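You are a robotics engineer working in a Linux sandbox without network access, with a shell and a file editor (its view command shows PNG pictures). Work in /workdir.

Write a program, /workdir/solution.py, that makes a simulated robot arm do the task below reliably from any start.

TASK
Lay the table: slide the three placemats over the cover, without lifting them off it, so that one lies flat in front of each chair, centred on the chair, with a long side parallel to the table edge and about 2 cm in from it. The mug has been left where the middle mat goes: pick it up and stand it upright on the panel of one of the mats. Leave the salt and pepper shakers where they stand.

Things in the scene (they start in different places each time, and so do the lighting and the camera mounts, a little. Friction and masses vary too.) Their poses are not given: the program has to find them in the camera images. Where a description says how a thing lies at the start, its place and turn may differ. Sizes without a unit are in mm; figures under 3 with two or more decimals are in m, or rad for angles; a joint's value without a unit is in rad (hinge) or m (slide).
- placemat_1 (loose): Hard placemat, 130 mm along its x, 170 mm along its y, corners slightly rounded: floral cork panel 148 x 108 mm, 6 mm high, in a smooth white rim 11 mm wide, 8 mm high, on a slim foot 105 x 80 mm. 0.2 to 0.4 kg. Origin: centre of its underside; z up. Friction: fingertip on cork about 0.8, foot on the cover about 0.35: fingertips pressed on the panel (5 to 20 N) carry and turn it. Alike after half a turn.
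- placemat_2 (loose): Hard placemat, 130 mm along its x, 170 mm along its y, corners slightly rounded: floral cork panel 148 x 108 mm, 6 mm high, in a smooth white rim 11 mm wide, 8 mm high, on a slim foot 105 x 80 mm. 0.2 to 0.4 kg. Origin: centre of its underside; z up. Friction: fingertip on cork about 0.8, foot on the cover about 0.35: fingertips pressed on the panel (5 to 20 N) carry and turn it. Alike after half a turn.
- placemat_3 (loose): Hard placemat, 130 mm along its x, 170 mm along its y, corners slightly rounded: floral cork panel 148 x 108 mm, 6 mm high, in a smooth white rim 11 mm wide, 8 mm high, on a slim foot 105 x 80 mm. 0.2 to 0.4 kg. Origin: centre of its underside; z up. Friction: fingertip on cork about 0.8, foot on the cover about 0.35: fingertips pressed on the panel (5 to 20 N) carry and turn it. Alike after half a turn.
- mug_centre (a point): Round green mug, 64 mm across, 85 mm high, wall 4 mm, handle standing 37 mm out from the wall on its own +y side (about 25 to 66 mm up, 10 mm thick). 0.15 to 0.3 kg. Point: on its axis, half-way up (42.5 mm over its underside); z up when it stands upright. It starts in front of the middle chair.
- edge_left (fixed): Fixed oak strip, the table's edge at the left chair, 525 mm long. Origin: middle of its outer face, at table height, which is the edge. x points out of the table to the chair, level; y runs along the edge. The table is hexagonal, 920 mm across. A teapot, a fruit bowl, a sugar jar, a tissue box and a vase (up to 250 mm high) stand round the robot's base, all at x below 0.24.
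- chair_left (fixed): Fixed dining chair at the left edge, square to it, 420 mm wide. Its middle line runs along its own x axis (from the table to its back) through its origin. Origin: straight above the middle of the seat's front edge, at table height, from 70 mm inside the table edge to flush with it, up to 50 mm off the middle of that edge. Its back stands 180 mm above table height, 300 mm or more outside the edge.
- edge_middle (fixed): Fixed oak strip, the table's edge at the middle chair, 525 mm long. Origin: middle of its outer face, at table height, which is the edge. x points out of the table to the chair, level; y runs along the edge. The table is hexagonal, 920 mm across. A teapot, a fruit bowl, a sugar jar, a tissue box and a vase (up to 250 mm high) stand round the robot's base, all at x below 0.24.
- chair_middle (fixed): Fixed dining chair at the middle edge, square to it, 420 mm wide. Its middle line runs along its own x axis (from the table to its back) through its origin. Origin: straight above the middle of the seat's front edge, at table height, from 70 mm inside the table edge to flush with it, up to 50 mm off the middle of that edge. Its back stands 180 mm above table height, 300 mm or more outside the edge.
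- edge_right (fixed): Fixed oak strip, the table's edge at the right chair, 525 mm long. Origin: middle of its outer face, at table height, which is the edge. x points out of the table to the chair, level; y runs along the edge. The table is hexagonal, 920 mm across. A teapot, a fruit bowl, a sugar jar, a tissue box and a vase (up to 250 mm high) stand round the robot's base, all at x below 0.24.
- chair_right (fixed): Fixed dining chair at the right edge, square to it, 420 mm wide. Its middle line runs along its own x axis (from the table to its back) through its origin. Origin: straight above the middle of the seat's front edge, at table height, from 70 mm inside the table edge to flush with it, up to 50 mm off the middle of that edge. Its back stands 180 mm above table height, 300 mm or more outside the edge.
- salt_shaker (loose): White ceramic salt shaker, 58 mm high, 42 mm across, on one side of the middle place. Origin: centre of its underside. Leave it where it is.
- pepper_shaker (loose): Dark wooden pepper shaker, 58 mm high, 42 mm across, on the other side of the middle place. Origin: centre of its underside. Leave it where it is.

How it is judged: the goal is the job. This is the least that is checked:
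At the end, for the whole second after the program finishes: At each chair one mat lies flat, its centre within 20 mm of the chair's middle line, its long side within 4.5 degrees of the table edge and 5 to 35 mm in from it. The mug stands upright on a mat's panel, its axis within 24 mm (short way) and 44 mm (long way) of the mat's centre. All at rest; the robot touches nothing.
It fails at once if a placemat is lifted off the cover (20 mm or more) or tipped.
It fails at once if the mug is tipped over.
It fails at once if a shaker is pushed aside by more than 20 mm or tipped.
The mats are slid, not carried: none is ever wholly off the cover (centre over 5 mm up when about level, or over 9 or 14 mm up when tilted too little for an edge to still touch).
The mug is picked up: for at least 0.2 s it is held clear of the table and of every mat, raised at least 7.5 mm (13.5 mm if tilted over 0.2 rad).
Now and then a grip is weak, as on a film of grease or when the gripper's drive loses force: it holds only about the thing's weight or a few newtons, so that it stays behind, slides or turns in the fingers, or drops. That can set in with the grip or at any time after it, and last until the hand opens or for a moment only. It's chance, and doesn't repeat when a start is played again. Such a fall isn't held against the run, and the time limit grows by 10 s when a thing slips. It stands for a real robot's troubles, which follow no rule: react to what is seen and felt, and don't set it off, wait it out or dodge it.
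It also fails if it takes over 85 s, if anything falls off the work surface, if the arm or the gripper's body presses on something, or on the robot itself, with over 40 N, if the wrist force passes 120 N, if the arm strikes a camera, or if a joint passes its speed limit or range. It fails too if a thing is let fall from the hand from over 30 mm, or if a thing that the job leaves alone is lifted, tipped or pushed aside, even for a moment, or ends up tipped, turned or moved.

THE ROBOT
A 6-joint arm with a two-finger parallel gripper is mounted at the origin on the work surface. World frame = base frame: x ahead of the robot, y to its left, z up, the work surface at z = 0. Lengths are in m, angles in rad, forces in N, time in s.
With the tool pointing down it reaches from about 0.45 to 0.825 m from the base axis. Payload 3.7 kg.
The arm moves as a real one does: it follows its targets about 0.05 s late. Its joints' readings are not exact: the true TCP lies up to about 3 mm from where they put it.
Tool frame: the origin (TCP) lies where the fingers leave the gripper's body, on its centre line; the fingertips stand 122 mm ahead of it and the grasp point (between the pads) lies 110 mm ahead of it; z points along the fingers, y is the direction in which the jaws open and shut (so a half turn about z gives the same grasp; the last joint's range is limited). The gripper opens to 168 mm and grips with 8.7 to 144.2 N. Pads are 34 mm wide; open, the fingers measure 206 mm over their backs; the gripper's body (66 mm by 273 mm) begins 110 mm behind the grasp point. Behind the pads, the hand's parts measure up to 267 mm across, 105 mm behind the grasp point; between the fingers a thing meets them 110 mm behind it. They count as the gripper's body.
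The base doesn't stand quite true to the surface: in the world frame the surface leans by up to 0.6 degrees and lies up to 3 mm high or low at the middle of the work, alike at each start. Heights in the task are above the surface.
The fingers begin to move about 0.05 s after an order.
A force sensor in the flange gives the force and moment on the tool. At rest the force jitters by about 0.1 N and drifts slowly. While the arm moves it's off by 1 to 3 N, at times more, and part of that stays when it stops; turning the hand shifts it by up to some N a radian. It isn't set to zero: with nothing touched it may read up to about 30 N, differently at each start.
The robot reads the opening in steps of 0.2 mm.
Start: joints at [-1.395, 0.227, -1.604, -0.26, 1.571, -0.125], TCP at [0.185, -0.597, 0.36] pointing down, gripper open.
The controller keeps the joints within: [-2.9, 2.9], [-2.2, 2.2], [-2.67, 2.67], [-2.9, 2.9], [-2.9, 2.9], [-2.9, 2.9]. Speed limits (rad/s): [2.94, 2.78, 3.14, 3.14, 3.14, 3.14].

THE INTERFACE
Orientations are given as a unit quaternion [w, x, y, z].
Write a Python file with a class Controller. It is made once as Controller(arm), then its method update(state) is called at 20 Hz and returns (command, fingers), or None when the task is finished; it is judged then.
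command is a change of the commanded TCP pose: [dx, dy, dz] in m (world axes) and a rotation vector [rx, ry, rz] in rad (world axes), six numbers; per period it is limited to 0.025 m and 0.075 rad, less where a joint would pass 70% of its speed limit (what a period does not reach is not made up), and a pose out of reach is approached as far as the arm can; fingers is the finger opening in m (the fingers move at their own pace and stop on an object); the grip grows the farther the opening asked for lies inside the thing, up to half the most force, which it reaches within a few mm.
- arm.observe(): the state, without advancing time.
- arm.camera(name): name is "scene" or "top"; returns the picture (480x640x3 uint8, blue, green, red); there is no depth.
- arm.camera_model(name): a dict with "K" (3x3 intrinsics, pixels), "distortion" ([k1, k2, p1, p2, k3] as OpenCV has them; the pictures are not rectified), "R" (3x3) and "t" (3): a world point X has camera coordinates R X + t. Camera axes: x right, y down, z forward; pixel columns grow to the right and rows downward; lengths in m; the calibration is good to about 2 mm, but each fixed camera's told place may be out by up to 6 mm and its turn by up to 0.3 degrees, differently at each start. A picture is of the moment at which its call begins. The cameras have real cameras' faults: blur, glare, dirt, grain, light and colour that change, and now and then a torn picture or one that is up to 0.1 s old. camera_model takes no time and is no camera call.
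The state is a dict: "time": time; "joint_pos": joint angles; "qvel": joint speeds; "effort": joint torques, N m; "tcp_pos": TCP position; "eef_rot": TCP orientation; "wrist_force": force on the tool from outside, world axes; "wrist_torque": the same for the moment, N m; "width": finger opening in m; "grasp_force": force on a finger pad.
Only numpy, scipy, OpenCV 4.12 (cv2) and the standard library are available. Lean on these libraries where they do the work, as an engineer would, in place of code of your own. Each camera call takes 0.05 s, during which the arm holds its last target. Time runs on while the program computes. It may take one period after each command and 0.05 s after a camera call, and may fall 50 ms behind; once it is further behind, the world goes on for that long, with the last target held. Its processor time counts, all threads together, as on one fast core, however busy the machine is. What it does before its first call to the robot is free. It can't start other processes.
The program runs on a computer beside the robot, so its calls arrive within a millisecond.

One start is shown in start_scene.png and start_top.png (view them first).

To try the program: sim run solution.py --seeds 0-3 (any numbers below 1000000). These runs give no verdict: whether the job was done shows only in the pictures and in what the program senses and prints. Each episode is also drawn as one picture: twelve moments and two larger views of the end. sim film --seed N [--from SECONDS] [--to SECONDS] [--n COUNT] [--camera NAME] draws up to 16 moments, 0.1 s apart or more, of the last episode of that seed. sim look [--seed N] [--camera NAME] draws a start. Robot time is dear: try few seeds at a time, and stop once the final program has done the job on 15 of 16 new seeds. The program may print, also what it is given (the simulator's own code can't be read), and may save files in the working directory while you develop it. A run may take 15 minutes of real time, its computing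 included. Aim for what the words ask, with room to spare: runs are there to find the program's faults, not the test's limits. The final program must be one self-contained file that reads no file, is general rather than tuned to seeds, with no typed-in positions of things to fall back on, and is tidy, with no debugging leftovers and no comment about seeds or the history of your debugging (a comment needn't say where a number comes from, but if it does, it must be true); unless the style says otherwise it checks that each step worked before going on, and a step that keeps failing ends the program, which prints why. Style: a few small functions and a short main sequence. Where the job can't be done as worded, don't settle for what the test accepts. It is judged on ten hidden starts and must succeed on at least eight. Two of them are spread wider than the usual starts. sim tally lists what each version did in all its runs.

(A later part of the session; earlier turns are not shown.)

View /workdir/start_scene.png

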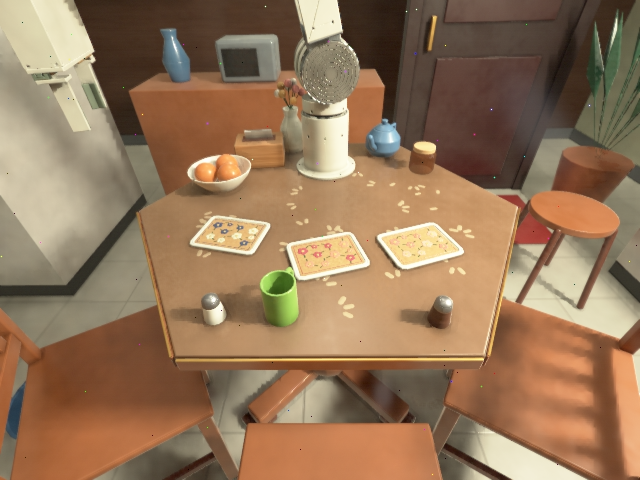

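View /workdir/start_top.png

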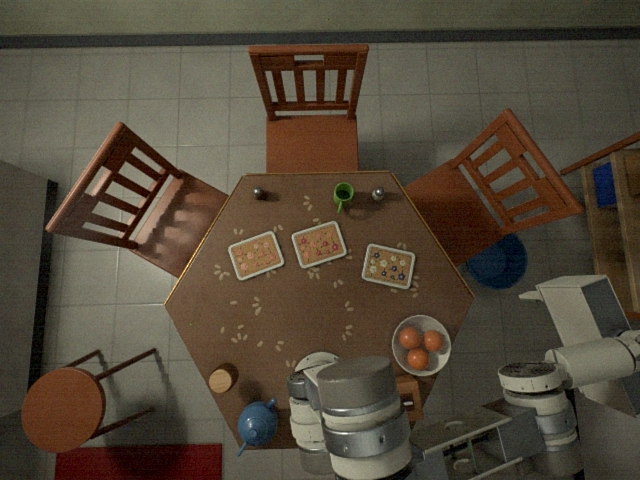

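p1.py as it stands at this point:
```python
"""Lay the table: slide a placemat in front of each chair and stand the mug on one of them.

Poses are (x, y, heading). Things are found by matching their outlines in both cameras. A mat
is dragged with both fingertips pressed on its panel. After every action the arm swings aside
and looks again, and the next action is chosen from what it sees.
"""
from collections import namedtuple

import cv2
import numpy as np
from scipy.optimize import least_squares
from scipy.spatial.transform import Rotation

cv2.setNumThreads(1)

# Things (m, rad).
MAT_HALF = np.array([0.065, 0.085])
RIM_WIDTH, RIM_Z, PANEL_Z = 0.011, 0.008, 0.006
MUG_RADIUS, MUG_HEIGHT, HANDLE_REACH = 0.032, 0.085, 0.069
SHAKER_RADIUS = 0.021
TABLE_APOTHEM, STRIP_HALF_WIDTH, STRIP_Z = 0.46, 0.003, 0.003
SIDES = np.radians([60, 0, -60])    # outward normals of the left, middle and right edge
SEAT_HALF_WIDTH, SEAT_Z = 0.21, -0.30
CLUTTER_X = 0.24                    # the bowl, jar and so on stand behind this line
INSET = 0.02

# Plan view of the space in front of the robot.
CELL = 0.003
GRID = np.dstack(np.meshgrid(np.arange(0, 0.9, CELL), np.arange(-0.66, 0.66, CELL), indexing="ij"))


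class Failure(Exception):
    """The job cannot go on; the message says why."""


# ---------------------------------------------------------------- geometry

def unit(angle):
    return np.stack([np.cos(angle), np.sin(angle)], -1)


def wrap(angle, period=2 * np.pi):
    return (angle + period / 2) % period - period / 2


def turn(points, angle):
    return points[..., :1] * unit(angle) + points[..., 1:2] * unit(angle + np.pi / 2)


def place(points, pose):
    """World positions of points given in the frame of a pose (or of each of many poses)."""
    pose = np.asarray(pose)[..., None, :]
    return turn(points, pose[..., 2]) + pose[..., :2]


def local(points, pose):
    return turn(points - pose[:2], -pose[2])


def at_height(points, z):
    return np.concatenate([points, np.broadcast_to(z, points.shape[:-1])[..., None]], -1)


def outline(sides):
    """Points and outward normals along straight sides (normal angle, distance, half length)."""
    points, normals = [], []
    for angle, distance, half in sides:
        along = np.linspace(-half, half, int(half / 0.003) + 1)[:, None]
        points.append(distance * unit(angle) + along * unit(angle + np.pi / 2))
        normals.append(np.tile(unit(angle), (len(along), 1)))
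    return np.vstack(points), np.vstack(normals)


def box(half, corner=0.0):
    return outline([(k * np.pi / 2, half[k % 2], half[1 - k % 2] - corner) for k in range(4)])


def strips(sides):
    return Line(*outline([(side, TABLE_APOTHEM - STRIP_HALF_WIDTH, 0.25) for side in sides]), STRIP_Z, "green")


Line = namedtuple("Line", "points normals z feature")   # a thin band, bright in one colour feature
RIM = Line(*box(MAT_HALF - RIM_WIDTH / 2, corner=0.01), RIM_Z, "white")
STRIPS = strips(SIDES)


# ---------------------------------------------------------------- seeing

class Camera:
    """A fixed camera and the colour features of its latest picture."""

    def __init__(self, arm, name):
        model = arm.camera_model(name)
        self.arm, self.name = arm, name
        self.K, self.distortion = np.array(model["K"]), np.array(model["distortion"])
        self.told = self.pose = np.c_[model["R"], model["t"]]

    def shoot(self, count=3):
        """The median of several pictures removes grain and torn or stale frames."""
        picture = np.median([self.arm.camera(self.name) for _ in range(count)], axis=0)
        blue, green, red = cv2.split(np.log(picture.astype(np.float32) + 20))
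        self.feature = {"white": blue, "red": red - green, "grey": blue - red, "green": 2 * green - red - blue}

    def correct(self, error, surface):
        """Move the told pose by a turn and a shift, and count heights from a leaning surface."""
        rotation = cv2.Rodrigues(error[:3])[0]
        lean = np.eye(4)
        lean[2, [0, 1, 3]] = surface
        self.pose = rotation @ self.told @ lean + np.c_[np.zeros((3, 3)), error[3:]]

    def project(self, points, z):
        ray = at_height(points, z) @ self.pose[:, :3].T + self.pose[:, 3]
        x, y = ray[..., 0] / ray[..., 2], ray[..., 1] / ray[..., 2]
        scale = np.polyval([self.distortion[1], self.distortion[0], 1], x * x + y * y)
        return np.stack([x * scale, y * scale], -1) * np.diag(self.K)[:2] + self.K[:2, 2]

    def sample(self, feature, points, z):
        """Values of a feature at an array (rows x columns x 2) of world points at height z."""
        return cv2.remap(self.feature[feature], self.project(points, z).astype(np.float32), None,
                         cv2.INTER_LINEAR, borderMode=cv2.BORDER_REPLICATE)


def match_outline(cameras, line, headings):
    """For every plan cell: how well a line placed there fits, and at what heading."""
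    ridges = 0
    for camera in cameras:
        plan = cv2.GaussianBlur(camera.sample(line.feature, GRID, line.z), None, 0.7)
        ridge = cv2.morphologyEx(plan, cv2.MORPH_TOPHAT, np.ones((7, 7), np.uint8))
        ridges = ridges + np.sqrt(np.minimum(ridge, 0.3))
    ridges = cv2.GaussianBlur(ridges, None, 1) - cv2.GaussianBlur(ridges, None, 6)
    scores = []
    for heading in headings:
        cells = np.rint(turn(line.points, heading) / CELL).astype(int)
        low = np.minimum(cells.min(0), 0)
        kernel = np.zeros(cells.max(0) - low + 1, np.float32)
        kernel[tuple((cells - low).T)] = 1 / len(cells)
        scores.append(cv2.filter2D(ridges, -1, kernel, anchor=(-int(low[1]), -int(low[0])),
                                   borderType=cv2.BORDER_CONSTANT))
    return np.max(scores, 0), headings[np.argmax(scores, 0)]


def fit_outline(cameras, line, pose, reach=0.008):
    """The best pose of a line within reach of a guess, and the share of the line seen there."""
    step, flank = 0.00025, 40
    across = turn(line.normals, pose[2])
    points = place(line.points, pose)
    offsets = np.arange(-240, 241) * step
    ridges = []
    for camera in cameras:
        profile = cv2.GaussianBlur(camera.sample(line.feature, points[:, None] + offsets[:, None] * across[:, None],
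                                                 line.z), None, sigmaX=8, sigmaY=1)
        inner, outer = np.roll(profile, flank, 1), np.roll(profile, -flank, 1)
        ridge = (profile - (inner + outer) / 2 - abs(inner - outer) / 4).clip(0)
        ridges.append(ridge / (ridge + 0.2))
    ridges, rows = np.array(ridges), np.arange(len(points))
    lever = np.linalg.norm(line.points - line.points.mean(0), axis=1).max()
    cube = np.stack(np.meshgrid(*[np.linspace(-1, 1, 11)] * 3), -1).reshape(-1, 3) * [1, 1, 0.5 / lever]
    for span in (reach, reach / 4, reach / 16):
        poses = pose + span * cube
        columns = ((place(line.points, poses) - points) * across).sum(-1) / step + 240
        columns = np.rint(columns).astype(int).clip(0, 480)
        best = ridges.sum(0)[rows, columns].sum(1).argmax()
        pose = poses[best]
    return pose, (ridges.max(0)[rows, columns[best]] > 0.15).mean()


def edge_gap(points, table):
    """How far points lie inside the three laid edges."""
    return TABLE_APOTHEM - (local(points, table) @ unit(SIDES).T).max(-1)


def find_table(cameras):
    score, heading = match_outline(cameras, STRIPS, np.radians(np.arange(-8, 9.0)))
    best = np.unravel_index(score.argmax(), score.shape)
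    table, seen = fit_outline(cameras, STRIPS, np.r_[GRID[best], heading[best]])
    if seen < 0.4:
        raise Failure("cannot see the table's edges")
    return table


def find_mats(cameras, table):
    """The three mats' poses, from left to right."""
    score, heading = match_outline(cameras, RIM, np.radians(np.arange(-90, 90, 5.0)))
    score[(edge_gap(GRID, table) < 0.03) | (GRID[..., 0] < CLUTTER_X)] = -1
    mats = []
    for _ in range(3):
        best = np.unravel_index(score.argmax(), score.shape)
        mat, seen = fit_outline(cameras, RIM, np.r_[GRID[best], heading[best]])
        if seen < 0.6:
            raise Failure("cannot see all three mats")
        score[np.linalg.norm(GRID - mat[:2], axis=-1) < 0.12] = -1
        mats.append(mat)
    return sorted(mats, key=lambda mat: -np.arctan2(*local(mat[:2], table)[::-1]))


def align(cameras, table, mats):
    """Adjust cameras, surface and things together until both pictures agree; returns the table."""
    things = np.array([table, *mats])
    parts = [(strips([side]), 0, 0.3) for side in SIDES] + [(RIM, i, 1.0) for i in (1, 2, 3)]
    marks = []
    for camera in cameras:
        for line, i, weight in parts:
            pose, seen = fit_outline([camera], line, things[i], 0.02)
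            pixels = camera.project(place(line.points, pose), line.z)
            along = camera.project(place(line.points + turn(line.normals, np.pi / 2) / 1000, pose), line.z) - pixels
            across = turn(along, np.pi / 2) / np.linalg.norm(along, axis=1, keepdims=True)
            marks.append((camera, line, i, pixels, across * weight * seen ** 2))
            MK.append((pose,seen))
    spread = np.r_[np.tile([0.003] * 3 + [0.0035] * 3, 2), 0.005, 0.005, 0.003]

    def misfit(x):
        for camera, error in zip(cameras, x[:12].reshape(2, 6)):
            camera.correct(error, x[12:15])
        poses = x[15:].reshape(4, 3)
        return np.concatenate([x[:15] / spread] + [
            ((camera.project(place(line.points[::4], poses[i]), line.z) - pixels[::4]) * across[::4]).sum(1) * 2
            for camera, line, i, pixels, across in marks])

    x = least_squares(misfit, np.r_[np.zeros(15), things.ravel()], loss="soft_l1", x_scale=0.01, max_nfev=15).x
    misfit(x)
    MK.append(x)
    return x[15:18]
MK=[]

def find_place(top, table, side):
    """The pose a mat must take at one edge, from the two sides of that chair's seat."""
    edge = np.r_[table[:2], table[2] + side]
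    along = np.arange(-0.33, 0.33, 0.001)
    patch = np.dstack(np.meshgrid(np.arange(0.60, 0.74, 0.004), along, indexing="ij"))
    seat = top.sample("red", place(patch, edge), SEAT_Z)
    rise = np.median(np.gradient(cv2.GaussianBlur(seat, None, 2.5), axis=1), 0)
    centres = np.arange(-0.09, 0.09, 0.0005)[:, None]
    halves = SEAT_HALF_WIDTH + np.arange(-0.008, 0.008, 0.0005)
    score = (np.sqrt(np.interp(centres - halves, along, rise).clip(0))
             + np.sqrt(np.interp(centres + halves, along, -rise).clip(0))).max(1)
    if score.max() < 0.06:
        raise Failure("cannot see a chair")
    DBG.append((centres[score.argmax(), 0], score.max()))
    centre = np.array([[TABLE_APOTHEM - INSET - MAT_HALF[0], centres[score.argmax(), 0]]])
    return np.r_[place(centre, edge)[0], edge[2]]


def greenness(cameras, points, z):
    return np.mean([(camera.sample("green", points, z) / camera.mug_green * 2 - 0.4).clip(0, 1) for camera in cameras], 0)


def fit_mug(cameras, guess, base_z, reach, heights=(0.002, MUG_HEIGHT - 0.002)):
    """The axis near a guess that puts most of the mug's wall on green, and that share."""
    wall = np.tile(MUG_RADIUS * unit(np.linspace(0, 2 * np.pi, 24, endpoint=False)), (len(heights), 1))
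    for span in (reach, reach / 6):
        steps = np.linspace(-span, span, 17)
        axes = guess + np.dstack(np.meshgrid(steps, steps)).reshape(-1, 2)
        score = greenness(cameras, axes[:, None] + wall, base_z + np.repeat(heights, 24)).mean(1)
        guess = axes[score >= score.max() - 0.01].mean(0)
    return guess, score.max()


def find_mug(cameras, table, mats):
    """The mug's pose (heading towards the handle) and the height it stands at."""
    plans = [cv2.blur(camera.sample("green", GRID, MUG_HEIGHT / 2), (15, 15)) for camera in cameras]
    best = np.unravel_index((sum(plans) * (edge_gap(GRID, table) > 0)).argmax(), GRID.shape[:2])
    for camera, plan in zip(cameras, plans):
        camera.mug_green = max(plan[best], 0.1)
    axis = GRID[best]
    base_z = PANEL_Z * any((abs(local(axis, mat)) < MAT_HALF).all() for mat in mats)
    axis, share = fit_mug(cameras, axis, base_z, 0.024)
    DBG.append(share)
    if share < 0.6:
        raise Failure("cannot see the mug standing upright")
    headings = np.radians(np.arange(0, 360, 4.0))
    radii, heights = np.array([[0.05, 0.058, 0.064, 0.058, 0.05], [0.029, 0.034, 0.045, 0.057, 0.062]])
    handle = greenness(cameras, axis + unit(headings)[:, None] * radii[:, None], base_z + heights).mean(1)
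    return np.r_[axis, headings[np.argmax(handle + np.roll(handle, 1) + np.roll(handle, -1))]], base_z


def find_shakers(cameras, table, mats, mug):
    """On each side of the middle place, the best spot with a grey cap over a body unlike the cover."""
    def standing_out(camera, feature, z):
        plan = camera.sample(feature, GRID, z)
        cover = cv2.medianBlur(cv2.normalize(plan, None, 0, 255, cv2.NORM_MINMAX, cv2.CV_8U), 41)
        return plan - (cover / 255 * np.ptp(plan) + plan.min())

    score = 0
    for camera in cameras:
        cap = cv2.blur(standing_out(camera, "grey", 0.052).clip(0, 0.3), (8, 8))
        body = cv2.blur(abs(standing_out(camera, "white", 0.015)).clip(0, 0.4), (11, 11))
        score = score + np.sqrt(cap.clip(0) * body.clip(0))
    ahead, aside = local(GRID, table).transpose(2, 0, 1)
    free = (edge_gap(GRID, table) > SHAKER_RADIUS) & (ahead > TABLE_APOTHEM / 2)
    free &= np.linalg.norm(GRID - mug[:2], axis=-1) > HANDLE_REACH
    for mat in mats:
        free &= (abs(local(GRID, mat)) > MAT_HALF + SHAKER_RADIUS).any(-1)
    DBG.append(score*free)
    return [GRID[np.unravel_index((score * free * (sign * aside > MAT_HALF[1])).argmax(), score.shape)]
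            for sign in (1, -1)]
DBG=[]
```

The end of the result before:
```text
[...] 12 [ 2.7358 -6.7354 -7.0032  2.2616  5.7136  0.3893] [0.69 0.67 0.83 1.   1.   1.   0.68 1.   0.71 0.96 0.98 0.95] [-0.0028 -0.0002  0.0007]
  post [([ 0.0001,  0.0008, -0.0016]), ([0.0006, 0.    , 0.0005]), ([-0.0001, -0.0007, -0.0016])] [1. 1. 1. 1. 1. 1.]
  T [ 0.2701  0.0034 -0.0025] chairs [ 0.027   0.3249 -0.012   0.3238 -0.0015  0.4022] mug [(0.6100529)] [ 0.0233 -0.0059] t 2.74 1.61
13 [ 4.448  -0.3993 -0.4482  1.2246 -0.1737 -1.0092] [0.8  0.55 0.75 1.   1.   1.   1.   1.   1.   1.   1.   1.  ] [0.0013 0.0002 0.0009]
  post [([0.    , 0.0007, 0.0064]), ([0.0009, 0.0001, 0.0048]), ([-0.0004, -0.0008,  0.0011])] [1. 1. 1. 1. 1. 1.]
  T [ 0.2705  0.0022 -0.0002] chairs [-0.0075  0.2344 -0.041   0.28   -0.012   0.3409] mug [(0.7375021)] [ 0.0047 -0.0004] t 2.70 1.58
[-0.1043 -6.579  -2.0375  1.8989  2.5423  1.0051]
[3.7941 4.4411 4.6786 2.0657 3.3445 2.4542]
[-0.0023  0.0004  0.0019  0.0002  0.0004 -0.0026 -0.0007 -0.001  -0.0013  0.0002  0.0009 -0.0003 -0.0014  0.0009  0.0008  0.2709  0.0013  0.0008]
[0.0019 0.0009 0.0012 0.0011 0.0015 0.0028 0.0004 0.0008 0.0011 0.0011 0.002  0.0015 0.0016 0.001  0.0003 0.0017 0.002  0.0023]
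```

```bash
cd /workdir; python3 - <<'E'
s=open('p1.py').read()
a=s.index('def fit_outline'); b=s.index('def edge_gap')
s=s[:a]+'''def fit_outline(cameras, line, pose, reach=0.008):
    """The best pose of a line within reach of a guess, and the share of the line seen there."""
    step, half, flank = 0.0005, 100, 20
    points, across = place(line.points, pose), turn(line.normals, pose[2])
    rays = points[:, None] + np.arange(-half, half + 1)[:, None] * step * across[:, None]
    ridges = []
    for camera in cameras:
        profile = cv2.GaussianBlur(camera.sample(line.feature, rays, line.z), None, sigmaX=4, sigmaY=1)
        inner, outer = np.roll(profile, flank, 1), np.roll(profile, -flank, 1)
        ridge = (profile - (inner + outer) / 2 - abs(inner - outer) / 4).clip(0)
        ridges.append(ridge / (ridge + 0.2))
    jacobian = np.c_[across, (turn(line.points, np.pi / 2) * line.normals).sum(1)] / step
    cube = np.stack(np.meshgrid(*[np.linspace(-1, 1, 11)] * 3), -1).reshape(-1, 3)
    cube[:, 2] /= 2 * step * abs(jacobian[:, 2]).max()
    rows, change = np.arange(len(points)), np.zeros(3)
    for span in (reach, reach / 4, reach / 16):
        changes = change + span * cube
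        columns = (changes @ jacobian.T + half + 0.5).astype(int).clip(0, 2 * half)
        best = sum(ridges)[rows, columns].sum(1).argmax()
        change = changes[best]
    return pose + change, (np.max(ridges, 0)[rows, columns[best]] > 0.15).mean()


'''+s[b:]
s=s.replace('''camera.mug_green * 2 - 0.4)''','''camera.mug_green * 3.5 - 0.5)''')
s=s.replace('''    return points[..., :1] * unit(angle) + points[..., 1:2] * unit(angle + np.pi / 2)''','''    x, y, cos, sin = points[..., 0], points[..., 1], np.cos(angle), np.sin(angle)
    return np.stack([x * cos - y * sin, x * sin + y * cos], -1)''')
open('p1.py','w').write(s)
E
OMP_NUM_THREADS=1 python3 -m cProfile -s tottime t1.py p1 | sed 's/array//g; s/np.float..//g' | grep -v post | head -55
```

View /workdir/pics/o1.png

```text
0 [ 3.0488 -2.6345 -1.1665  0.9338 -3.0627  1.1675] [0.94 0.76 1.   1.   1.   1.   1.   1.   1.   0.99 0.99 1.  ] [ 0.0014  0.001  -0.    ]
  T [ 0.2722  0.002  -0.0035] chairs [0.001  0.2901 0.0325 0.3267 0.0025 0.3757] mug [(0.91922027)] [ 0.0022 -0.0005] t 2.86 1.67
1 [  3.4568 -12.427  -14.1484   0.9238   6.251    2.7265] [0.65 0.68 0.74 0.96 1.   0.95 0.63 1.   0.49 1.   0.79 1.  ] [-0.0045  0.0026  0.0009]
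  T [0.2698 0.0039 0.    ] chairs [ 0.014   0.3154 -0.015   0.2781  0.014   0.3788] mug [(0.8641375)] [ 0.0046 -0.0005] t 2.50 1.48
2 [ 4.05   -0.7529  2.4225  3.6129  3.0037 -2.7181] [0.99 0.62 0.71 1.   1.   1.   1.   1.   0.99 1.   0.85 1.  ] [-0.0014  0.0016  0.0008]
  T [0.272  0.0032 0.0003] chairs [ 0.019   0.3004  0.0105  0.3422 -0.0325  0.3825] mug [(0.9286912)] [ 0.0036 -0.0001] t 2.25 1.46
3 [-3.777  -5.7967  3.1511  1.4897  4.0799  1.376 ] [0.82 0.76 0.88 1.   1.   1.   1.   1.   1.   1.   1.   1.  ] [-0.0015  0.0002  0.0011]
  T [ 0.2712 -0.0009  0.0038] chairs [ 0.026   0.28   -0.0425  0.3244 -0.016   0.3727] mug [(0.8656308)] [ 0.0046 -0.0016] t 2.29 1.48
4 [ -4.5744 -12.5843  -5.8687   1.1282  -1.5052   1.6507] [0.9  0.85 0.75 1.   1.   1.   1.   1.   1.   1.   1.   1.  ] [-0.0017  0.0012  0.0005]
  T [0.2691 0.0012 0.0026] chairs [-0.0195  0.3038  0.008   0.3574  0.002   0.3809] mug [(0.9331991)] [ 0.0008 -0.0013] t 2.62 1.54
5 [-0.661  -8.2231 -3.7325  0.7126  3.7702  4.4405] [0.69 0.7  0.83 1.   1.   1.   0.94 1.   0.94 1.   1.   1.  ] [-0.0008  0.0012  0.0005]
  T [ 0.2721  0.0002 -0.0001] chairs [-0.0065  0.2634 -0.0425  0.2879 -0.0225  0.3579] mug [(0.88905907)] [ 0.0029 -0.0017] t 2.84 1.51
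6 [-4.3772 -6.5699  3.408   3.164   4.0313  5.2037] [0.67 0.87 0.93 1.   1.   1.   0.68 1.   0.6  1.   0.89 1.  ] [-0.0001  0.0004  0.0011]
  T [ 0.2716 -0.0017  0.0061] chairs [ 0.      0.3458  0.051   0.3296 -0.0015  0.3901] mug [(0.8875015)] [ 0.0023 -0.0017] t 2.47 1.48
7 [-4.9434 -8.899  -0.3985  2.7422  0.3984 -1.5187] [0.94 0.85 0.94 1.   1.   1.   1.   1.   1.   1.   1.   1.  ] [-0.0019  0.0003  0.0005]
  T [0.2696 0.0005 0.0002] chairs [ 0.0105  0.3044 -0.0185  0.332  -0.029   0.3971] mug [(0.85679394)] [ 0.0042 -0.002 ] t 2.54 1.47
8 [-2.2703 -5.6648  1.4631  3.74    9.8622  3.6279] [0.95 0.92 0.96 1.   1.   0.96 1.   1.   1.   0.95 0.89 1.  ] [-0.0034 -0.0009  0.0012]
  T [ 0.2748 -0.0003  0.0006] chairs [ 0.0245  0.309   0.0355  0.3449 -0.012   0.4022] mug [(0.8417534)] [ 0.0034 -0.0014] t 2.54 1.49
9 [ 5.6926  0.1254 -0.1718  2.0655 -0.7533 -2.2602] [1.   0.58 0.83 1.   1.   1.   0.75 1.   1.   1.   1.   1.  ] [0.0002 0.0026 0.001 ]
  T [0.2706 0.0029 0.0006] chairs [-0.0195  0.28    0.0215  0.3118  0.0235  0.3543] mug [(0.8793104)] [0.0047 0.0008] t 2.32 1.50
10 [-0.5948 -7.7748 -2.7447  6.2567  3.5995 -1.9033] [0.98 0.88 0.96 1.   1.   1.   1.   1.   1.   1.   1.   1.  ] [-0.0011  0.0016  0.0012]
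  T [ 0.2719  0.0036 -0.0013] chairs [-0.0245  0.2917  0.0025  0.3343  0.0135  0.3795] mug [(0.839349)] [0.0123 0.0004] t 2.42 1.47
11 [ -4.2047 -14.1771  -4.206   -3.1581   0.4924   2.9939] [0.56 0.04 0.68 1.   0.99 1.   1.   1.   1.   1.   1.   0.99] [-0.0009  0.0007  0.0006]
  T [ 0.2673 -0.0019  0.0045] chairs [ 0.0315  0.1859 -0.0355  0.214  -0.0435  0.2916] mug [(0.89783424)] [0.0032 0.0007] t 2.44 1.48
12 [ 2.6461 -6.8806 -7.0204  2.312   5.7025  0.357 ] [0.73 0.68 0.83 1.   1.   1.   0.68 1.   0.71 0.96 0.98 0.95] [-0.0031 -0.      0.0007]
  T [ 0.27    0.0033 -0.003 ] chairs [ 0.027   0.3249 -0.012   0.3246 -0.001   0.4015] mug [(0.8137401)] [ 0.0169 -0.0047] t 2.40 1.49
13 [ 4.5352 -0.6139 -0.1685  1.3363 -0.1524 -1.0449] [0.82 0.57 0.77 1.   1.   1.   1.   1.   1.   1.   1.   1.  ] [0.0017 0.0002 0.0009]
  T [0.2706 0.0023 0.0002] chairs [-0.0075  0.2347 -0.0405  0.2802 -0.012   0.3409] mug [(0.89296025)] [ 0.0031 -0.0006] t 2.32 1.48
[-0.141  -6.6338 -2.0844  1.9471  2.5513  1.007 ]
[3.7773 4.3837 4.5776 2.0308 3.3749 2.504 ]
[-0.0023  0.0004  0.002   0.0002  0.0005 -0.0026 -0.0007 -0.001  -0.0014  0.0002  0.0008 -0.0003 -0.0012  0.0009  0.0008  0.2709  0.0013  0.0008]
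[0.0019 0.0009 0.0012 0.0011 0.0015 0.0028 0.0004 0.0008 0.001  0.0011 0.002  0.0015 0.0017 0.001  0.0003 0.0017 0.0019 0.0026]
         3412789 function calls (3395684 primitive calls) in 59.280 seconds

   Ordered by: internal time

   ncalls  tottime  percall  cumtime  percall filename:lineno(function)
     1246   41.595    0.033   41.595    0.033 {filter2D}
     1582    2.139    0.001    2.139    0.001 {method 'argmax' of 'numpy.nd' objects}
    38754    2.133    0.000    4.495    0.000 p1.py:112(project)
    45547    1.984    0.000    1.984    0.000 {method 'reduce' of 'numpy.ufunc' objects}
       98    1.608    0.016    1.608    0.016 {method 'partition' of 'numpy.nd' objects}
      434    1.133    0.003    2.575    0.006 p1.py:143(fit_outline)
    81533    0.639    0.000    0.721    0.000 shape_base.py:380(stack)
    40966    0.592    0.000    1.015    0.000 p1.py:46(turn)
    38754    0.541    0.000    0.787    0.000 _polynomial_impl.py:711(polyval)
    38754    0.430    0.000    0.928    0.000 p1.py:61(at_height)
     3093    0.359    0.000    4.398    0.001 p1.py:210(misfit)
    40310    0.326    0.000    0.481    0.000 _stride_tricks_impl.py:340(_broadcast_to)
     6186    0.258    0.000    0.258    0.000 {Rodrigues}
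      882    0.255    0.000    0.255    0.000 {remap}
      742    0.236    0.000    0.236    0.000 {GaussianBlur}
     7879    0.228    0.000    0.228    0.000 {method 'astype' of 'numpy.nd' objects}
        2    0.225    0.112    0.225    0.112 {imwrite}
     2170    0.203    0.000    0.217    0.000 _methods.py:98(_clip)
```

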